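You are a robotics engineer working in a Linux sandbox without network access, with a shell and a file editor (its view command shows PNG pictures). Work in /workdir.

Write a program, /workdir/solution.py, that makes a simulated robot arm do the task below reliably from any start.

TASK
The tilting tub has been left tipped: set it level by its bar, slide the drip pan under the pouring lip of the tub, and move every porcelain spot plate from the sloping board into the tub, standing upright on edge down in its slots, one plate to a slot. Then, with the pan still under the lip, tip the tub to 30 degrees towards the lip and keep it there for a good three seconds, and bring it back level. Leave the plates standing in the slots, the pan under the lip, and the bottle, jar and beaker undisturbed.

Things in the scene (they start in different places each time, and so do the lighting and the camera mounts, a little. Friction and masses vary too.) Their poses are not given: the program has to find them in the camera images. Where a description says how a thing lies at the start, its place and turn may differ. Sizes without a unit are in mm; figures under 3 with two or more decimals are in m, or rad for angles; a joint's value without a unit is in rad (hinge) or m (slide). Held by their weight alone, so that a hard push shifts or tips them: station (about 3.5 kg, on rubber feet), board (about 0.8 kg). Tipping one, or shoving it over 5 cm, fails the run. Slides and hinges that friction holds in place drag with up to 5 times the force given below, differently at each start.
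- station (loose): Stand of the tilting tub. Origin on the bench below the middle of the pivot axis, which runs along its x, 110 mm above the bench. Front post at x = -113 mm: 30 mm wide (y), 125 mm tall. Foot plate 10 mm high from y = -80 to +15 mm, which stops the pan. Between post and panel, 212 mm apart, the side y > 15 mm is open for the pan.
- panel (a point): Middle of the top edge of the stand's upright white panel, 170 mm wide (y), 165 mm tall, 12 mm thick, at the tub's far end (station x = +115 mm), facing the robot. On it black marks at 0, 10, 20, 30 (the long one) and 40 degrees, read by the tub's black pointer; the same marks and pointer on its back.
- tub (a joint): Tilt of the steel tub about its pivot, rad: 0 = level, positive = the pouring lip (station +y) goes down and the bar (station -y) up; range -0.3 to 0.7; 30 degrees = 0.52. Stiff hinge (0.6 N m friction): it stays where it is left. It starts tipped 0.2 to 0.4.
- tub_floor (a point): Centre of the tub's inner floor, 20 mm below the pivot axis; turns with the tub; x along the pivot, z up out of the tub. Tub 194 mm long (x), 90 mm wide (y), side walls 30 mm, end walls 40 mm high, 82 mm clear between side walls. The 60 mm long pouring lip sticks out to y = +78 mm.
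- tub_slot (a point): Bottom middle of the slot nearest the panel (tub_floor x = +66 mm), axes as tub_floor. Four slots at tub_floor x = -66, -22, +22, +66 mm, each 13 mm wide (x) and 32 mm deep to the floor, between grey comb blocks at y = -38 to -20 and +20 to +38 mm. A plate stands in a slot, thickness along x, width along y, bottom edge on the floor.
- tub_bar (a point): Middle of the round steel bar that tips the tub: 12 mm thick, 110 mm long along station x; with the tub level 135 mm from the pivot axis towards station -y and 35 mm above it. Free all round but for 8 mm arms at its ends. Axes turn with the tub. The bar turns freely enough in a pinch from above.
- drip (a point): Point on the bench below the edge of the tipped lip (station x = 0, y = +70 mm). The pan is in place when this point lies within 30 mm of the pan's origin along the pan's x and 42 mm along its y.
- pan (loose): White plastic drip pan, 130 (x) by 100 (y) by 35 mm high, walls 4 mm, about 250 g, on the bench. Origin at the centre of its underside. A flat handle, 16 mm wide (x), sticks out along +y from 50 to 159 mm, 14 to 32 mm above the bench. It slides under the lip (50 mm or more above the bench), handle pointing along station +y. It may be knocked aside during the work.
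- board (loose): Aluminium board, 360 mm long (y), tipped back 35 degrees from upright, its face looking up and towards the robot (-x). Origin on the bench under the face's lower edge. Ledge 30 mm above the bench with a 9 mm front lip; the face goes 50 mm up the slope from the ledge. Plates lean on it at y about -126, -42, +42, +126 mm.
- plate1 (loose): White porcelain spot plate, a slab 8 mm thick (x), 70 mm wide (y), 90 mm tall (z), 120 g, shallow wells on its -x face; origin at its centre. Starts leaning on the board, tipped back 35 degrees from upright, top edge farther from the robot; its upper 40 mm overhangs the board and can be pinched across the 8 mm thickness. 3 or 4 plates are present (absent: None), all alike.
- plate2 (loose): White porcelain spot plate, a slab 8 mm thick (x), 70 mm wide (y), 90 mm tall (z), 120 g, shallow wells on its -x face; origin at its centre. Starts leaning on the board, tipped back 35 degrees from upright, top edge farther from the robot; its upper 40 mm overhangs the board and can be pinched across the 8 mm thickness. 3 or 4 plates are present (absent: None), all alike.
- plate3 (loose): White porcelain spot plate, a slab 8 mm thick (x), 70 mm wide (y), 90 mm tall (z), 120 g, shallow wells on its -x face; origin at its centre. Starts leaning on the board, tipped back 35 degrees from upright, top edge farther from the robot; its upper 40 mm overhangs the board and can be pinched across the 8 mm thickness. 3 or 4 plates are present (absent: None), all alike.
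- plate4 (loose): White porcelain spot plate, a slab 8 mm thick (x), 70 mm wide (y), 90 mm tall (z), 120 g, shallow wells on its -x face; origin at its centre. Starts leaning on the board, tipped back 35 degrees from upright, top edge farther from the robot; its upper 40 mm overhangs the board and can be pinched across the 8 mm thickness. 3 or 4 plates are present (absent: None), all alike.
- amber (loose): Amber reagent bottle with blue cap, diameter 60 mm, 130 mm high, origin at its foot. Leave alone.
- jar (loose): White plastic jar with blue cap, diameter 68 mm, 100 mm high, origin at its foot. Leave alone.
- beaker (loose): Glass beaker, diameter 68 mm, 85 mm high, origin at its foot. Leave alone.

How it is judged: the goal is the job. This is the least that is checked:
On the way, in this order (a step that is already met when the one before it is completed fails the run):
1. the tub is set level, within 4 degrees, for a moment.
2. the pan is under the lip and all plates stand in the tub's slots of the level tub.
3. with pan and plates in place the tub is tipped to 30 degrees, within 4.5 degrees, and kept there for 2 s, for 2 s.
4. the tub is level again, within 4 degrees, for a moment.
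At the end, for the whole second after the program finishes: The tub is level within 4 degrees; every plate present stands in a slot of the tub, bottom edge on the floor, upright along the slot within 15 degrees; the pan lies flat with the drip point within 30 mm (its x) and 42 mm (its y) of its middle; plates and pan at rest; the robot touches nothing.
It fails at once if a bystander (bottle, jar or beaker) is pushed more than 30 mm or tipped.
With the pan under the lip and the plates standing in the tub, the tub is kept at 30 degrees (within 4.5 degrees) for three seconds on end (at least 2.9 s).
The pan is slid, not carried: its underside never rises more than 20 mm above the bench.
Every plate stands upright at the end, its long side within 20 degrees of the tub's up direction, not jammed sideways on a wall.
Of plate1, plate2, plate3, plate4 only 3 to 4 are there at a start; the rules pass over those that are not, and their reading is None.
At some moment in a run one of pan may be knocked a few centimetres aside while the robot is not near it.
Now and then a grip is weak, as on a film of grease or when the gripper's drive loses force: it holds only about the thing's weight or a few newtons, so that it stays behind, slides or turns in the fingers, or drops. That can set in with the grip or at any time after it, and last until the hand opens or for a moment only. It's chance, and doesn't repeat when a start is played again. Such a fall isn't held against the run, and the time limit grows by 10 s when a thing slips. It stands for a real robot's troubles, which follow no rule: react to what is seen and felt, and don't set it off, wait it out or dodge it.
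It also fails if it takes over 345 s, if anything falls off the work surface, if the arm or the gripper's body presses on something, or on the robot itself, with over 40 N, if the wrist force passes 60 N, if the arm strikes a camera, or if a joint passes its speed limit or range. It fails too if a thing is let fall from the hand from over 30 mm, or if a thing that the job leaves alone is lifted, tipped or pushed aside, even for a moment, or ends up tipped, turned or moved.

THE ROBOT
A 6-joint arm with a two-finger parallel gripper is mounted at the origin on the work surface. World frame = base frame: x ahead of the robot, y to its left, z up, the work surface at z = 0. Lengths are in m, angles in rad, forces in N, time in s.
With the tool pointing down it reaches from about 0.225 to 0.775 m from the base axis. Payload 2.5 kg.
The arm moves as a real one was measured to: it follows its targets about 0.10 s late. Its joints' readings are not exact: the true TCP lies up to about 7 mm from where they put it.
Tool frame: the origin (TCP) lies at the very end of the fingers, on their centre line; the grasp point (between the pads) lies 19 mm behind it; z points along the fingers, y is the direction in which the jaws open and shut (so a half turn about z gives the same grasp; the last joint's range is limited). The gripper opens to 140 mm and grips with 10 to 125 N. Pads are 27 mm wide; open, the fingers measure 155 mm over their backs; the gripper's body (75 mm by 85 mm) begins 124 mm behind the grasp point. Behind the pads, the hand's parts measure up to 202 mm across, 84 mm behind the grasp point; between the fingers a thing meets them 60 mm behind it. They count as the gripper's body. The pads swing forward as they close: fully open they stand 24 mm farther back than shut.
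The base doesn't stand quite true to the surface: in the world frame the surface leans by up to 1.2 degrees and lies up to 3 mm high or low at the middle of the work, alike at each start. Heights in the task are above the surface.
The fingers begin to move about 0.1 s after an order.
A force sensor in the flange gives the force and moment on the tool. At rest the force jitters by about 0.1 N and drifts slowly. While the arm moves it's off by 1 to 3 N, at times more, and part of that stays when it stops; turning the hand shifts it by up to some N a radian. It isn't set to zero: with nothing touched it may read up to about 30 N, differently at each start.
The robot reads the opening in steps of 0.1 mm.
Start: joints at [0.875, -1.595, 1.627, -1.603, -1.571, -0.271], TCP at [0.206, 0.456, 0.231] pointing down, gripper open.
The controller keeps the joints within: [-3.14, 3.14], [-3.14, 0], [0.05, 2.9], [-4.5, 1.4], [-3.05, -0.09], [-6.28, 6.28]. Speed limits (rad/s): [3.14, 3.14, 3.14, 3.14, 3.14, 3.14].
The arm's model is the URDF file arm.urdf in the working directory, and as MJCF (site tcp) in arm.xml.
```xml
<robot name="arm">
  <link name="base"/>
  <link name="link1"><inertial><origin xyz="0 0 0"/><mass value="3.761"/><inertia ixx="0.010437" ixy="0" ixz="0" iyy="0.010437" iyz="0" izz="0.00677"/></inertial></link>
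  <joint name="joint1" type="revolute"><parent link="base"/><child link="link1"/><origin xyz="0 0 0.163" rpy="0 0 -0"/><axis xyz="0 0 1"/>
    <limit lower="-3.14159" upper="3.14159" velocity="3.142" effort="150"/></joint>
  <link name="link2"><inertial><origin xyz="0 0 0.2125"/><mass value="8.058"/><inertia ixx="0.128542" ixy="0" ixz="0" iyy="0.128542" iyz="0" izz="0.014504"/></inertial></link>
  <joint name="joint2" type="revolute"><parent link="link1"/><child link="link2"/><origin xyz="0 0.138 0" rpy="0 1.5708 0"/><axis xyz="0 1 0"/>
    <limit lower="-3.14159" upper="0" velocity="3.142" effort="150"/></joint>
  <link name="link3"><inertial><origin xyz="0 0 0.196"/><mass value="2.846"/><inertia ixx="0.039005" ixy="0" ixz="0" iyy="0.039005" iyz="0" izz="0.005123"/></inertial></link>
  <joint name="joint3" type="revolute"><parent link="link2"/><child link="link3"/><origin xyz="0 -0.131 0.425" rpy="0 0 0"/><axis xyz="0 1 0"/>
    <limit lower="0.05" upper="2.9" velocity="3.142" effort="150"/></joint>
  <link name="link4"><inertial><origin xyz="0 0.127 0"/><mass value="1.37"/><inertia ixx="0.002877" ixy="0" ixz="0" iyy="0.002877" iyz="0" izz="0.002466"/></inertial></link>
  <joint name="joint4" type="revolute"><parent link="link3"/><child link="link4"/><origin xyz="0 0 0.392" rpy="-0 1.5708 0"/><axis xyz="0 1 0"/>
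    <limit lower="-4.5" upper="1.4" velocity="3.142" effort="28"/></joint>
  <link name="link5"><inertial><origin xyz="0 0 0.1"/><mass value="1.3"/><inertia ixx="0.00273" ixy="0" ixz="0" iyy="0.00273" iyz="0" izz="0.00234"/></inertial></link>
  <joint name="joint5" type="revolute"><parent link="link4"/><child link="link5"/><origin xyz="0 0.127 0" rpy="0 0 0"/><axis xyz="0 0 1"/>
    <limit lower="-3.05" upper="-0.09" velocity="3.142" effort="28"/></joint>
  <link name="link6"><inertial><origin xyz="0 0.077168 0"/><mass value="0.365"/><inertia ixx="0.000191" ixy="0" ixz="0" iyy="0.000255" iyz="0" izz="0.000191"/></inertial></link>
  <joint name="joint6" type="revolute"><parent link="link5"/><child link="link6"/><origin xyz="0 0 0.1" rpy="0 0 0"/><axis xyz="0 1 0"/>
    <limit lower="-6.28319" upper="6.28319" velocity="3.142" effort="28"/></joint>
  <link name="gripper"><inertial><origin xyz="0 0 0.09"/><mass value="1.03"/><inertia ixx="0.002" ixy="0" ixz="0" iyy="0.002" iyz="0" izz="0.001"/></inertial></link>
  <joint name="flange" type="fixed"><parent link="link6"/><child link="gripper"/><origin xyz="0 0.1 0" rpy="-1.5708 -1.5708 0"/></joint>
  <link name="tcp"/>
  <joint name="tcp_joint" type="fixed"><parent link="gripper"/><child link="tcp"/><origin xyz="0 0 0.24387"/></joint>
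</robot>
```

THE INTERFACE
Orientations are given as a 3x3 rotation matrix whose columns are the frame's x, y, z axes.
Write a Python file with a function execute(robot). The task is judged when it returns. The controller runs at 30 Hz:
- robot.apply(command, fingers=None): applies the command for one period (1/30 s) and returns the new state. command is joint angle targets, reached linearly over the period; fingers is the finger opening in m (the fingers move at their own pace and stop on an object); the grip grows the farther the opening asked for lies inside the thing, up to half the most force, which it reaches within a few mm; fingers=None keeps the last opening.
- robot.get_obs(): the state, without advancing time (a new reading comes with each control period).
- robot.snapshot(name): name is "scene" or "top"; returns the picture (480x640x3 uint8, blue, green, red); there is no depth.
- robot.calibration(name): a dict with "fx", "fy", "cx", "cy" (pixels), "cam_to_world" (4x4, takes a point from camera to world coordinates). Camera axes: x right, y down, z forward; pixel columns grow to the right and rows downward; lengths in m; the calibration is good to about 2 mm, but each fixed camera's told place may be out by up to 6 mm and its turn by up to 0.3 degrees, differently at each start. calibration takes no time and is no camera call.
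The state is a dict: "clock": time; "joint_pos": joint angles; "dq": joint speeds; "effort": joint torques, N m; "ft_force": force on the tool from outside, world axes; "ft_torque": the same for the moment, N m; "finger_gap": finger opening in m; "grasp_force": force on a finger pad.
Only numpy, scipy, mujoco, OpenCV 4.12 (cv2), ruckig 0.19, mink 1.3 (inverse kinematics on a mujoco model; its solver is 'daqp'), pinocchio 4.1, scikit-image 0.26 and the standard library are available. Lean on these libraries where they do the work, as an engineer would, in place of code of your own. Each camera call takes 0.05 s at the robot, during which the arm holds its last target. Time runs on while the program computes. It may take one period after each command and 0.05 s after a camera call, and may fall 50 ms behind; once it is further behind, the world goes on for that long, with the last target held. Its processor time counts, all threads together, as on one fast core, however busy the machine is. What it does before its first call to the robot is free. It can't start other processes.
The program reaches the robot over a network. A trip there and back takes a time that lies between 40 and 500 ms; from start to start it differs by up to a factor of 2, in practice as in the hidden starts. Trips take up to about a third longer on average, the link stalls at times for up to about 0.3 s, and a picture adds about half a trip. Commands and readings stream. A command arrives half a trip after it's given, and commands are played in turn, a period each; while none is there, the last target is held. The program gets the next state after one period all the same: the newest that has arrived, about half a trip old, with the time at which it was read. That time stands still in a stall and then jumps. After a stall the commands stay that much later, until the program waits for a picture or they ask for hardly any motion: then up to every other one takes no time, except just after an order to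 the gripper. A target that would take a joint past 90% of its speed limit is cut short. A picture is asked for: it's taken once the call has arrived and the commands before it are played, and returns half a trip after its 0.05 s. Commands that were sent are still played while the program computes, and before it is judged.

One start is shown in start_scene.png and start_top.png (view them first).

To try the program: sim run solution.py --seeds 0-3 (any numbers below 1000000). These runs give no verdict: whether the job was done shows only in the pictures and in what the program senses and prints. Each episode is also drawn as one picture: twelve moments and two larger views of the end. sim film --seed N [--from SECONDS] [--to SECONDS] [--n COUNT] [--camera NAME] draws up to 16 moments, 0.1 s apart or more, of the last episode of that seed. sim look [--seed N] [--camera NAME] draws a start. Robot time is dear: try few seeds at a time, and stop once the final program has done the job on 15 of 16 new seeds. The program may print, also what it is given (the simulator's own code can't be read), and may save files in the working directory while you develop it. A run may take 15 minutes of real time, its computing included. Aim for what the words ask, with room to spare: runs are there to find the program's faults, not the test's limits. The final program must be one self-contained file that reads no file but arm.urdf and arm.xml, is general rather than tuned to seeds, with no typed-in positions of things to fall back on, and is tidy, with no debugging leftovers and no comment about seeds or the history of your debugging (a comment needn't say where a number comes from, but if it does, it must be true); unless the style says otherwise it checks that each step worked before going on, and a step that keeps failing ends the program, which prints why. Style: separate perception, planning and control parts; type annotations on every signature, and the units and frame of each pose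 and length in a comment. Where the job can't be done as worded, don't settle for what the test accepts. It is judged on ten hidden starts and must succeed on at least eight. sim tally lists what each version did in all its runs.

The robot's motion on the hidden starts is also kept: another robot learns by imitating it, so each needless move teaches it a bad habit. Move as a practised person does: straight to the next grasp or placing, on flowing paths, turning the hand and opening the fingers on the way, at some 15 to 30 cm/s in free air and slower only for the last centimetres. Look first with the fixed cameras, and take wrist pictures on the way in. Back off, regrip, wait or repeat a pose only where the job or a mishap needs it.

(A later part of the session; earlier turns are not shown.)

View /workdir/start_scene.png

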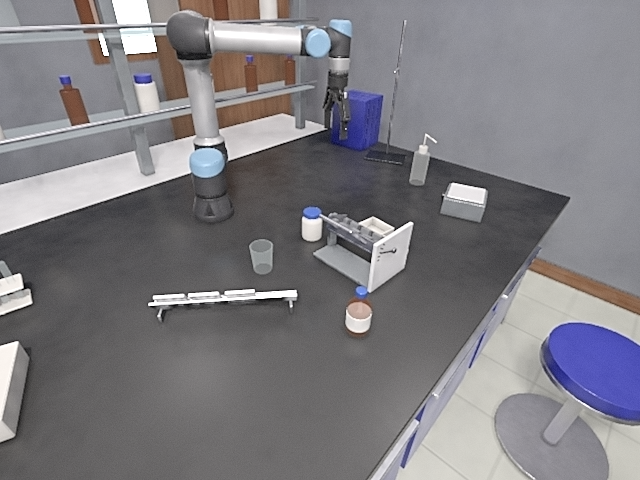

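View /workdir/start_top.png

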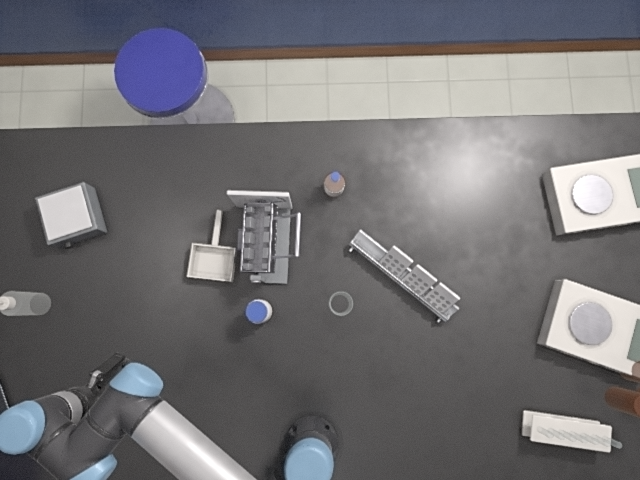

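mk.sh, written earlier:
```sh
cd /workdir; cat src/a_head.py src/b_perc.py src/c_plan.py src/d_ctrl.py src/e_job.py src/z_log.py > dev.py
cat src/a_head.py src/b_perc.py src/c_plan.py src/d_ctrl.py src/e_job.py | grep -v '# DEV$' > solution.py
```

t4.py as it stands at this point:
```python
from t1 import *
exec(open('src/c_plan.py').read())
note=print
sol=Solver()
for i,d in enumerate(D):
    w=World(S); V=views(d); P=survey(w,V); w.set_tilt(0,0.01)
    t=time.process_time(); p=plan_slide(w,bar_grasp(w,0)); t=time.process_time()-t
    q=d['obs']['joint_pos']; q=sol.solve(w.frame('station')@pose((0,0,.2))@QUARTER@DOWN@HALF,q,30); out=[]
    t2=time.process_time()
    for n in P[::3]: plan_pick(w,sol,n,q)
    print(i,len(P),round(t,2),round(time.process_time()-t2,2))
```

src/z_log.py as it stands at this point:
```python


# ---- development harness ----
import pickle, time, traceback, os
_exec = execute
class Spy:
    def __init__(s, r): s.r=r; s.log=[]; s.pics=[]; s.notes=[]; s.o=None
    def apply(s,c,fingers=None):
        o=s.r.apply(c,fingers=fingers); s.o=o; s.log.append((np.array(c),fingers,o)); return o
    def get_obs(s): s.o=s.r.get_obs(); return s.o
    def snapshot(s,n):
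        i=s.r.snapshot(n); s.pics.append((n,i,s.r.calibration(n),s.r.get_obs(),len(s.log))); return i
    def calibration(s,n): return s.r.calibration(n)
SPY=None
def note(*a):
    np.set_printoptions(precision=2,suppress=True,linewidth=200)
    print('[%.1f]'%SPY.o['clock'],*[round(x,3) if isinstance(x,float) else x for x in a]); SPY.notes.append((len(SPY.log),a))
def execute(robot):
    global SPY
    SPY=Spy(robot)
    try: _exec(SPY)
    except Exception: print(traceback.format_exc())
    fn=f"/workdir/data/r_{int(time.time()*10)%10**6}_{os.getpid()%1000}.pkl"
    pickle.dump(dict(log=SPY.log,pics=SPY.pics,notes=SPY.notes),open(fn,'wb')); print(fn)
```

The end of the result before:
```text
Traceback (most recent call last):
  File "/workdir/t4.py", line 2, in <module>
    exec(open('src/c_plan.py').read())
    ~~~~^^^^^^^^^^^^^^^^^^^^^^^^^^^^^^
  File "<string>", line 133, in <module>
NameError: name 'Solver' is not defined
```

```bash
cd /workdir; sed -i "s|exec(open('src/c_plan.py').read())|exec('from __future__ import annotations\\\\n'+open('src/c_plan.py').read())|" t4.py; export OMP_NUM_THREADS=1 OPENBLAS_NUM_THREADS=1; python t4.py | sed 's/np.float64//g'
```

```text
slide plan (0.0181493262012701, PanGrip(x=0, y=0.11, thickness=0.016, lean=0)) 0 [-0.11  0.18] -98.58930095695469
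pick plan 1 [(0.86)]
pick plan 1 [(0.63)]
0 4 0.02 0.01
slide plan (0.021913065558331786, PanGrip(x=0, y=0.11, thickness=0.016, lean=0)) 0 [-0.18  0.16] -91.15752453478697
pick plan 1 [(1.11)]
pick plan 1 [(0.94)]
1 4 0.02 0.01
slide plan (0.03, PanGrip(x=0, y=0.11, thickness=0.016, lean=0)) 0 [-0.09  0.27] -94.96789764432353
pick plan 1 [(0.98)]
2 3 0.02 0.01
slide plan (0.03, PanGrip(x=0, y=0.11, thickness=0.016, lean=0)) 0 [-0.17  0.24] -80.5634886448401
pick plan 1 [(1.01)]
3 3 0.02 0.01
slide plan (0.02221873159578689, PanGrip(x=-0.063, y=0.024, thickness=0.004, lean=0.3141592653589793)) 0 [-0.07  0.15] -82.86175335967881
pick plan 1 [(0.95)]
4 3 0.19 0.01
slide plan (0.03, PanGrip(x=0, y=0.11, thickness=0.016, lean=0)) 0 [-0.13  0.28] -77.41823382613823
pick plan 1 [(0.78)]
5 3 0.03 0.01
slide plan (0.03, PanGrip(x=0, y=0.11, thickness=0.016, lean=0)) 0 [-0.03  0.27] -90.26914040292705
pick plan 1 [(1.18)]
6 3 0.02 0.01
slide plan (0.02221876384180228, PanGrip(x=-0.063, y=0.024, thickness=0.004, lean=0.3141592653589793)) 0 [-0.12  0.16] -93.66898754474782
pick plan 3 [(0.35), (0.08), (0.54)]
7 3 0.21 0.02
slide plan (0.03, PanGrip(x=0, y=0.11, thickness=0.016, lean=0)) 0 [-0.06  0.26] -106.60737299014492
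pick plan 1 [(0.78)]
pick plan 1 [(0.56)]
8 4 0.02 0.01
slide plan (0.03, PanGrip(x=0, y=0.11, thickness=0.016, lean=0)) 0 [-0.02  0.2 ] -84.35527109420514
pick plan 1 [(1.11)]
pick plan 1 [(0.93)]
9 4 0.02 0.01
slide plan (0.03, PanGrip(x=0, y=0.11, thickness=0.016, lean=0)) 0 [-0.15  0.23] -82.98134085038609
pick plan 1 [(1.01)]
pick plan 1 [(0.93)]
10 4 0.02 0.01
slide plan (0.03, PanGrip(x=0, y=0.11, thickness=0.016, lean=0)) 0 [-0.13  0.3 ] -74.0901101540558
pick plan 1 [(0.86)]
11 3 0.02 0.01
slide plan (0.03, PanGrip(x=0, y=0.11, thickness=0.016, lean=0)) 0 [-0.11  0.18] -59.5405762462314
pick plan 1 [(0.51)]
pick plan 1 [(0.53)]
12 4 0.02 0.01
slide plan (0.03, PanGrip(x=0, y=0.11, thickness=0.016, lean=0)) 0 [-0.1  0.2] -90.53424346029986
pick plan 1 [(1.15)]
pick plan 1 [(1.14)]
13 4 0.02 0.01
slide plan (0.02221876257029548, PanGrip(x=-0.063, y=0.024, thickness=0.004, lean=0.3141592653589793)) 0 [-0.1   0.15] -93.24283994499221
pick plan 1 [(0.92)]
14 3 0.2 0.01
slide plan (0.018505390223240912, PanGrip(x=-0.063, y=0.024, thickness=0.004, lean=0.3141592653589793)) 0 [-0.11  0.12] -82.33798313054952
pick plan 1 [(0.81)]
15 3 0.2 0.01
slide plan (0.03, PanGrip(x=0, y=0.11, thickness=0.016, lean=0)) 0 [-0.09  0.27] -94.06977321172963
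pick plan 1 [(1.25)]
pick plan 1 [(1.05)]
16 4 0.03 0.01
slide plan (0.03, PanGrip(x=0, y=0.11, thickness=0.016, lean=0)) 0 [-0.09  0.24] -94.21622937466671
pick plan 1 [(0.85)]
17 3 0.02 0.01
slide plan (0.029025016282829098, PanGrip(x=0, y=0.085, thickness=0.016, lean=0)) 0 [-0.17  0.15] -91.91246197978333
pick plan 1 [(1.06)]
18 3 0.08 0.01
slide plan (0.03, PanGrip(x=0, y=0.11, thickness=0.016, lean=0)) 0 [-0.07  0.23] -80.00752691545121
pick plan 1 [(1.08)]
19 3 0.02 0.01
```

```bash
cd /workdir; sh mk.sh; time sim run dev.py --seeds 0-1 | sed 's/np.float64//g'
```

```text
seed 0: ran (74.23 s, 1.46 s of it while the program computed)
  peaks (forces smoothed over 0.04 s; joint_speed as a share of its limit): {'wrist_N': 48.94, 'joint_speed': 0.41}
  printed:
    [0.4] ['plate0', 'plate1', 'plate2', 'plate3'] 20.988 ['station', 'tub', 'amber', 'jar', 'pan', 'board', 'plate0', 'plate1', 'plate2', 'plate3']
    [5.2] bar aside 4.68 0.998 True
    [7.3] turned give 0.01 [-5.61 -0.41 12.33]
    [7.6]   refit ['station'] ['scene'] 0.728 135
    [7.6] station moved [0.15 0.06 0.13] tilt 1.312
    [8.0]   refit ['pan'] ['top'] 1.0 110
    [8.0] slide plan (0.01920821053024343, PanGrip(x=0, y=0.11, thickness=0.016, lean=0)) 0 [-0.18  0.16] -91.247
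    [11.5] pan grip 12.384 60.965
    [14.1] pick plan 1 [(0.93)]
    [18.6] plate grip 6.966 24.995
    [18.6]   refit ['station'] ['top'] 1.0 47
    [18.6]   refit ['pan'] ['top'] 0.875 112
    [18.6] pan pinch True [ 0.56 -0.01  0.45] [ 0.15 -0.01 -0.03 -0.02  0.09 -0.  ]
    [18.6] pan at [ 1.16 73.22  0.12]
    [21.3]   refit ['plate3'] ['scene'] 0.396 41
    [21.3] held [ 0. -0.  0. -0.] 6.966 24.905
    [21.3] sd [0.98 2.2  3.34]
    [23.2] contact 0.0 1.602
    [23.8]   refit ['plate0', 'plate1', 'plate2'] ['top'] 1.0 166
    [23.8] board moved [-0.06  0.14 -0.1 ]
    [23.8] pick plan 1 [(1.04)]
    [28.8] plate grip 6.966 25.256
    [28.8]   refit ['pan'] ['top'] 0.866 112
    [28.8] pan at [ 1.13 73.28  0.12]
    [28.8]   slotted plate3 (1.0, 16) [-0.82  0.01 45.  ]
    [31.8]   refit ['plate2'] ['scene'] 0.277 40
    [31.8] held [0. 0. 0. 0.] 6.966 25.197
    [31.8] sd [0.97 2.22 3.38]
    [33.7] contact 0.0 -0.747
    [34.2]   refit ['plate0', 'plate1'] ['top'] 1.0 110
    [34.2] board moved [ 0.   -0.03 -0.05]
    [34.2] pick plan 1 [(1.09)]
    [39.4] plate grip 7.353 15.183
    [39.4]   refit ['pan'] ['top'] 0.866 112
    [39.4] pan at [ 1.08 73.32  0.12]
    [39.4]   slotted plate2 (1.0, 17) [-0.52 -2.32 45.  ]
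    [42.6]   refit ['plate1'] ['scene'] 0.255 40
    [42.6] held [0. 0. 0. 0.] 6.966 24.671
    [42.6] sd [0.97 2.27 3.46]
    [44.4] contact 0.0 1.329
    [45.0]   refit ['plate0'] ['top'] 1.0 55
    [45.0] board moved [ 0.01  0.03 -0.01]
    [45.0] pick plan 1 [(1.11)]
    [50.4] plate grip 6.966 25.35
    [50.4]   refit ['pan'] ['top'] 0.0 112
    [50.4] pan at [ 6.89 65.24  0.39]
    [50.4]   slotted plate1 (0.9411764705882353, 17) [ 0.63 -0.   45.  ]
    [54.6]   refit ['plate0'] ['scene'] 0.283 39
    [54.6] held [ 0.  0. -0. -0.] 6.966 25.257
    [54.6] sd [0.97 2.36 3.55]
    [56.4] contact 0.0 -0.462
    [59.8]   refit ['pan'] ['top', 'scene'] 0.887 111
    [59.8] pan at [ 6.82 65.25  0.41]
    [60.6] bar aside 1.988 2.265 True
    [63.1] turned give -3.32 [  1.57  -4.3  -11.12]
    [63.4]   refit ['station'] ['scene'] 0.702 116
    [63.4] station moved [ 0.18 -0.52  0.25] tilt 27.911
    [64.0] turned give -1.086 [  5.22   0.08 -18.06]
    [64.4]   refit ['station'] ['scene'] 0.706 113
    [64.4] station moved [-0.06 -0.11 -0.04] tilt 30.95
    [67.9]   refit ['station'] ['top', 'scene'] 0.781 132
    [67.9] station moved [-0.07 -0.03 -0.03] tilt 30.897
    [69.8] turned give 1.52 [-5.8  -1.13 11.78]
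    [70.2]   refit ['station'] ['scene'] 0.734 114
    [70.2] station moved [ 0.16  0.32 -0.02] tilt 2.342
    [70.8] turned give -0.027 [-6.21  0.51 11.96]
    [71.2]   refit ['station'] ['scene'] 0.725 116
    [71.2] station moved [-0.   -0.31  0.06] tilt -0.606
    [72.8]   refit ['station'] ['top', 'scene'] 0.8 149
    [72.8] station moved [-0.2   0.45 -0.21] tilt -0.991
    [72.8]   refit ['pan'] ['top', 'scene'] 0.87 112
    [72.8] pan at [ 6.81 65.81  0.41]
    /workdir/data/r_194217_152.pkl
seed 1: ran (73.08 s, 2.03 s of it while the program computed)
  peaks (forces smoothed over 0.04 s; joint_speed as a share of its limit): {'wrist_N': 19.94, 'joint_speed': 0.41}
  printed:
    [0.4] ['plate0', 'plate1', 'plate2', 'plate3'] 15.576 ['station', 'tub', 'amber', 'jar', 'pan', 'board', 'plate0', 'plate1', 'plate2', 'plate3']
    [5.0] bar aside 9.106 0.465 True
    [6.8] turned give -0.043 [-4.08 -3.08 11.26]
    [7.2]   refit ['station'] ['scene'] 0.792 162
    [7.2] station moved [ 0.27  0.56 -0.14] tilt 1.184
    [7.6]   refit ['pan'] ['top'] 0.891 110
    [7.6] slide plan (0.017508940608649458, PanGrip(x=0, y=0.11, thickness=0.016, lean=0)) 0 [-0.11  0.18] -98.445
    [11.1] pan grip 12.384 60.986
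    [13.7] pick plan 1 [(0.62)]
    [19.6] plate grip 6.966 26.436
    [19.6]   refit ['station'] ['top'] 1.0 47
    [19.6]   refit ['pan'] ['top'] 0.842 114
    [19.6] pan pinch True [-0.31 -0.12 -0.28] [ 0.31 -0.    0.08  0.06  0.18  0.  ]
    [19.6] pan at [-0.3  76.61 -0.1 ]
    [22.5]   refit ['plate3'] ['scene'] 0.275 33
    [22.5] held [ 0.  0.  0. -0.] 6.966 26.331
    [22.5] sd [1.03 2.3  3.39]
    [24.5] contact 0.0 -2.766
    [25.0]   refit ['plate0', 'plate1', 'plate2'] ['top'] 1.0 166
    [25.0] board moved [0.19 0.06 0.02]
    [25.0] pick plan 1 [(0.75)]
    [28.6] plate grip 6.966 26.406
    [28.6]   refit ['pan'] ['top'] 0.86 114
    [28.6] pan at [-0.38 76.67 -0.09]
    [28.6]   slotted plate3 (1.0, 16) [-0.17  0.   45.  ]
    [31.6]   refit ['plate2'] ['scene'] 0.1 33
    [31.6] held [ 0. -0.  0.  0.] 6.966 26.281
    [31.6] sd [1.02 2.28 3.41]
    [33.6] contact 0.0 -2.801
    [34.0]   refit ['plate0', 'plate1'] ['top'] 1.0 110
    [34.0] board moved [ 0.03 -0.02 -0.06]
    [34.0] pick plan 1 [(0.82)]
    [37.8] plate grip 6.966 26.568
    [37.8]   refit ['pan'] ['top'] 0.86 114
    [37.8] pan at [-0.45 76.72 -0.08]
    [37.8]   slotted plate2 (1.0, 17) [-0.78 -1.24 45.  ]
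    [41.2]   refit ['plate1'] ['scene'] 0.028 31
    [41.2] held [0. 0. 0. 0.] 6.966 26.465
    [41.2] sd [1.01 2.31 3.46]
    [43.2] contact 0.0 -2.764
    [43.6]   refit ['plate0'] ['top'] 1.0 55
    [43.6] board moved [ 0.01 -0.07 -0.02]
    [43.6] pick plan 1 [(0.84)]
    [49.1] plate grip 6.966 26.698
    [49.1]   refit ['pan'] ['top'] 0.044 114
    [49.1] pan at [-21.67  66.68   0.36]
    [49.1]   slotted plate1 (1.0, 17) [-0.6  -0.48 45.  ]
    [53.4]   refit ['plate0'] ['scene'] 0.525 29
    [53.4] held [-0.08 -0.06  2.75 -0.33] 6.966 26.598
    [53.4] sd [0.78 2.26 1.26]
    [55.2] contact 0.0 -0.625
    [58.6]   refit ['pan'] ['top', 'scene'] 0.913 109
    [58.6] pan at [-21.64  66.73   0.41]
    [59.5] bar aside 2.248 1.115 True
    [61.6] turned give -3.444 [  2.94  -2.69 -10.44]
    [62.0]   refit ['station'] ['scene'] 0.783 160
    [62.0] station moved [ 0.06 -0.19 -0.02] tilt 27.966
    [62.6] turned give -1.12 [  3.68   1.33 -16.22]
    [63.0]   refit ['station'] ['scene'] 0.756 148
    [63.0] station moved [-0.09  0.14 -0.06] tilt 30.324
    [66.5]   refit ['station'] ['top', 'scene'] 0.801 166
    [66.5] station moved [-0.27 -0.35  0.14] tilt 30.604
    [68.5] turned give 1.403 [-7.18 -3.91 12.41]
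    [68.8]   refit ['station'] ['scene'] 0.799 147
    [68.8] station moved [ 0.26  0.47 -0.14] tilt 2.575
    [69.5] turned give -0.245 [-7.7  -0.6  10.83]
    [69.8]   refit ['station'] ['scene'] 0.817 159
    [69.8] station moved [-0.01  0.22 -0.09] tilt -1.085
    [71.5]   refit ['station'] ['top', 'scene'] 0.862 194
    [71.5] station moved [-0.17 -0.2   0.06] tilt -1.024
    [71.5]   refit ['pan'] ['top', 'scene'] 0.905 112
    [71.5] pan at [-21.65  66.99   0.46]
    /workdir/data/r_194144_153.pkl
seed 0 drawn, picture: /workdir/pics/film_24_0.png
seed 1 drawn, picture: /workdir/pics/film_24_1.png
2 run

real	2m2.217s
user	0m0.045s
sys	0m0.012s
```

```bash
cd /workdir; python pl.py data/r_194217_152.pkl:2:35 data/r_194217_152.pkl:44:73; cat > t6.py <<'E'
import pickle,cv2,numpy as np,sys
def z(im,x,y,w,h,s): return cv2.resize(im[y:y+h,x:x+w],None,fx=s,fy=s,interpolation=cv2.INTER_CUBIC)
R=[]
for f in sys.argv[1:]:
    P=pickle.load(open(f,'rb'))['pics']; P=[p for p in P if p[0]=='scene' and 5e-3<p[3]['finger_gap']<7.5e-3]
    R.append(np.hstack([z(p[1],310,170,80,100,5) for p in (P*2)[:4]]))
cv2.imwrite('pics/m.png',np.vstack(R))
E
python t6.py data/r_194217_152.pkl data/r_194144_153.pkl
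```

View /workdir/pics/p.png

View /workdir/pics/m.png

View /workdir/pics/film_24_0.png

```text
Traceback (most recent call last):
  File "/workdir/pl.py", line 23, in <module>
    p=a.split(':'); ims.append(plot(p[0],*map(float,p[1:]),H=130 if len(sys.argv)>2 else 180))
                               ~~~~^^^^^^^^^^^^^^^^^^^^^^^^^^^^^^^^^^^^^^^^^^^^^^^^^^^^^^^^^^
  File "/workdir/pl.py", line 5, in plot
    d=pickle.load(open(fn,'rb')); L=d['log']
ModuleNotFoundError: No module named 'program'
Traceback (most recent call last):
  File "/workdir/t6.py", line 5, in <module>
    P=pickle.load(open(f,'rb'))['pics']; P=[p for p in P if p[0]=='scene' and 5e-3<p[3]['finger_gap']<7.5e-3]
      ~~~~~~~~~~~^^^^^^^^^^^^^^
ModuleNotFoundError: No module named 'program'
```

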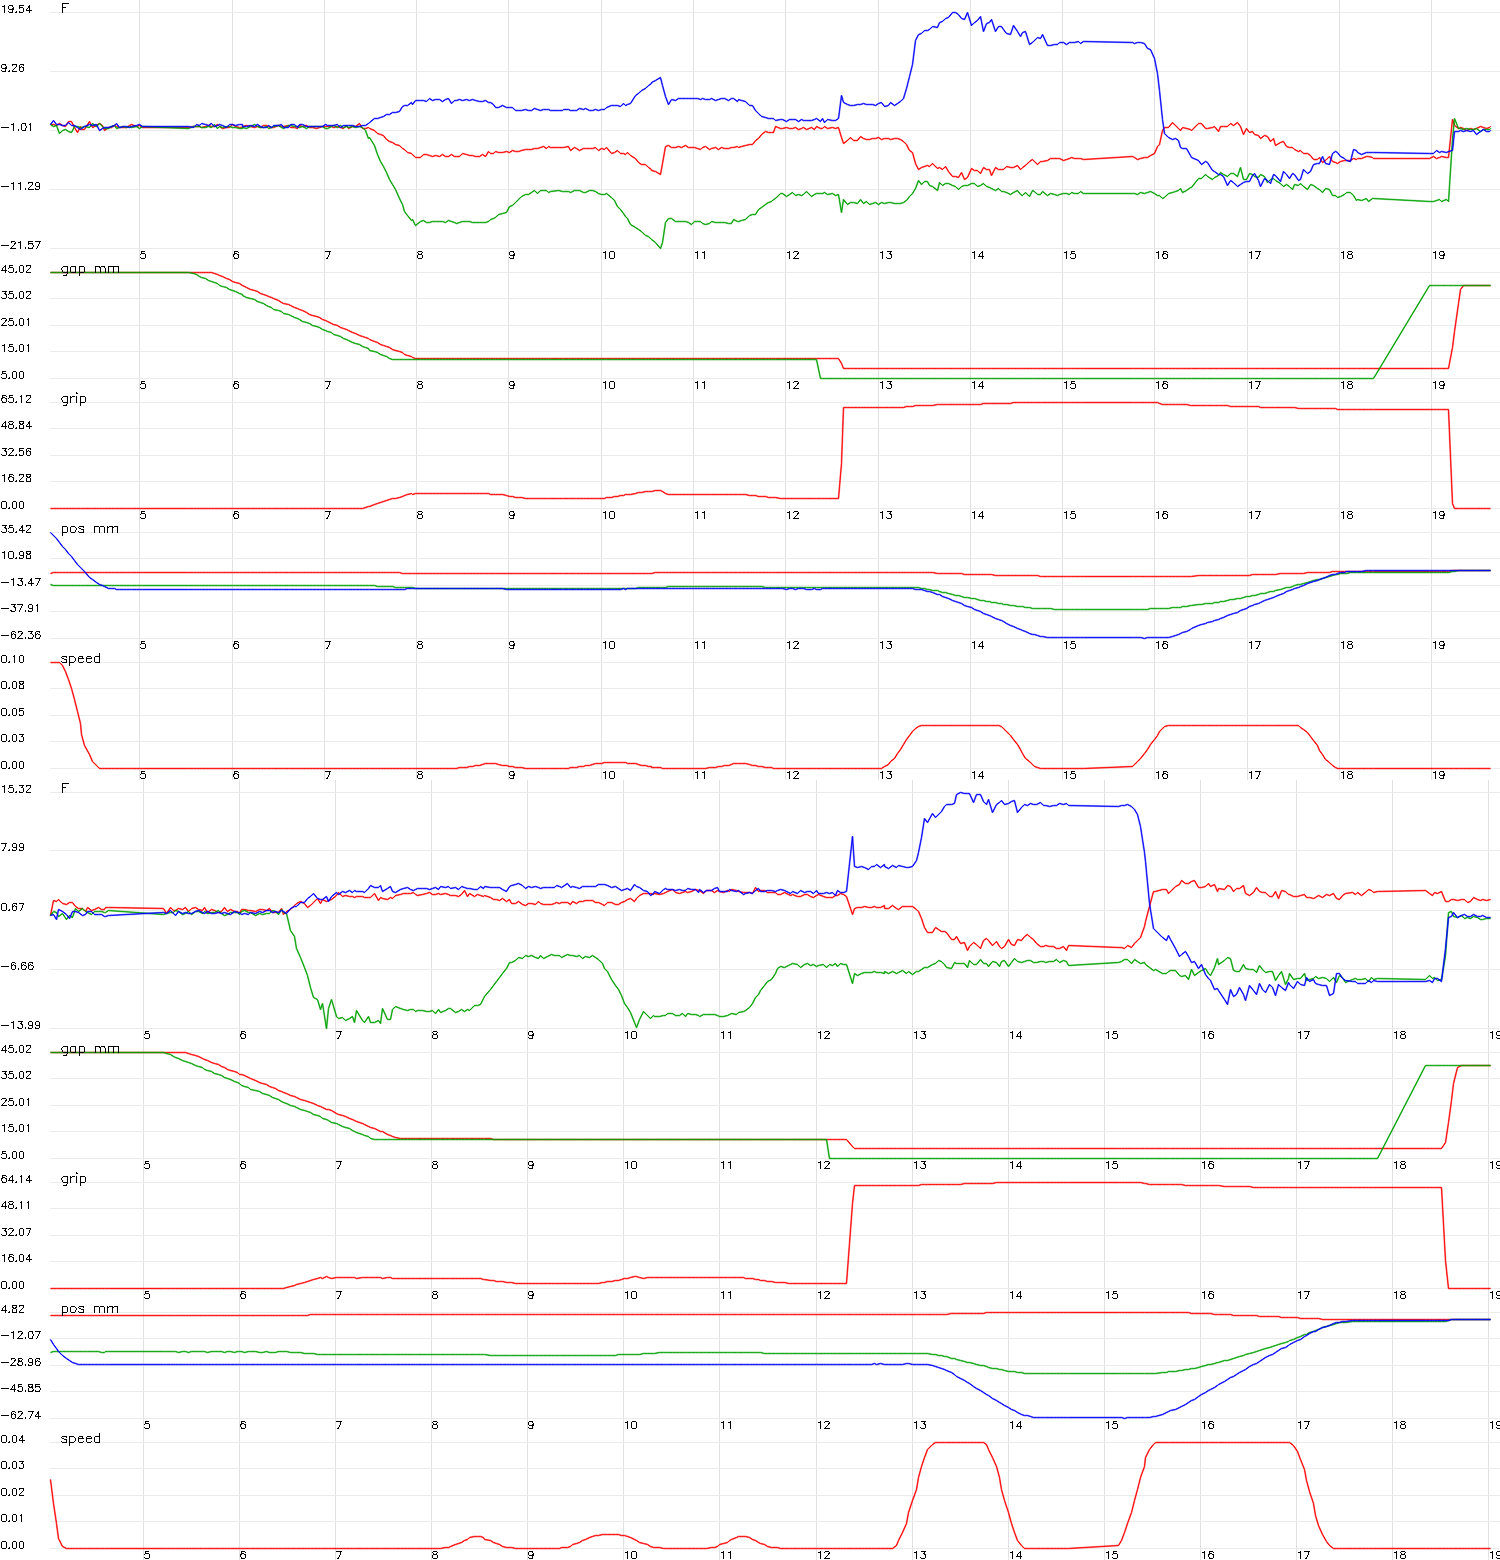

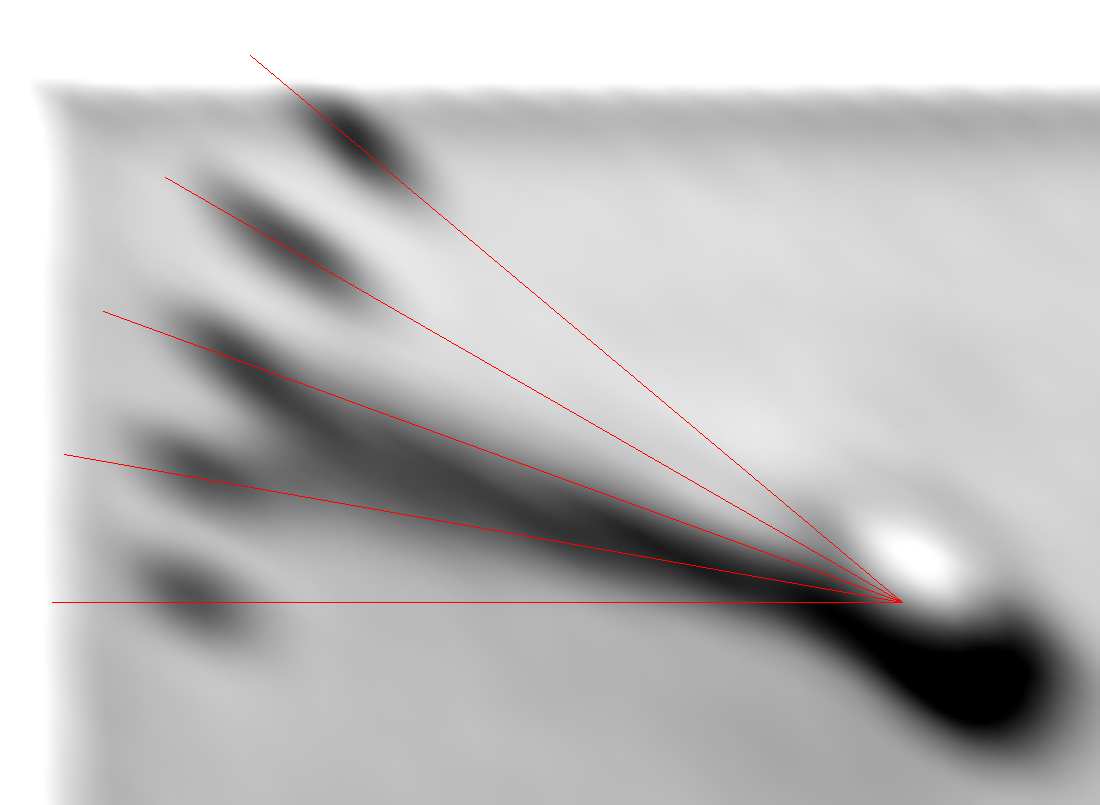

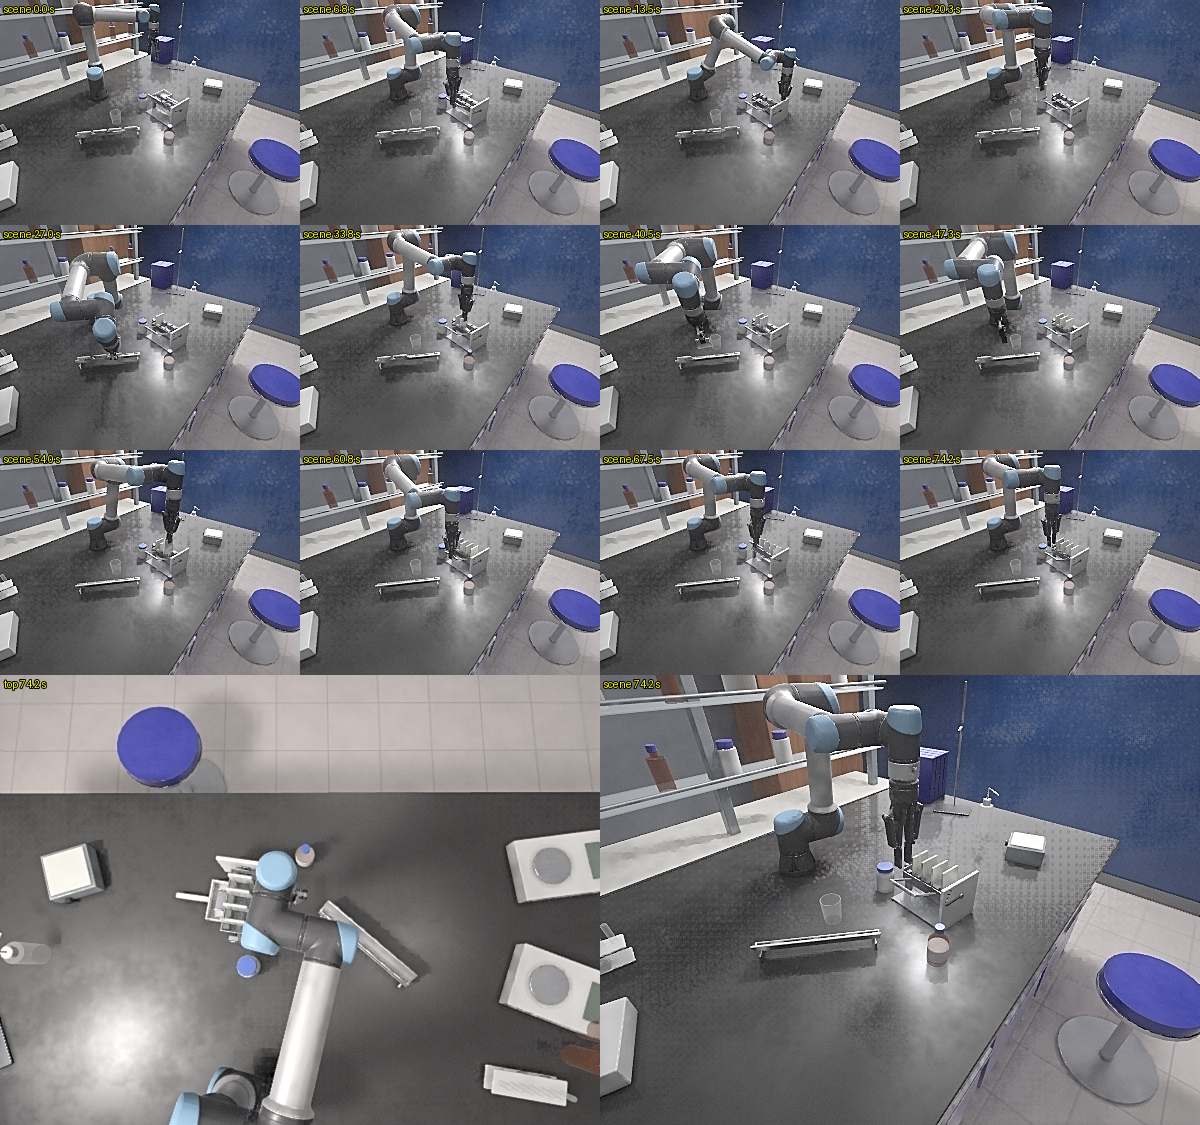

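```bash
cd /workdir; cat > program.py <<'E'
class PanGrip: pass
E
sed -i 's/SPY.notes.append((len(SPY.log),a))/SPY.notes.append((len(SPY.log),str(a)))/' src/z_log.py
python pl.py data/r_194217_152.pkl:2:35 data/r_194217_152.pkl:44:73; python t6.py data/r_194217_152.pkl data/r_194144_153.pkl
```

View /workdir/pics/p.png

View /workdir/pics/m.png

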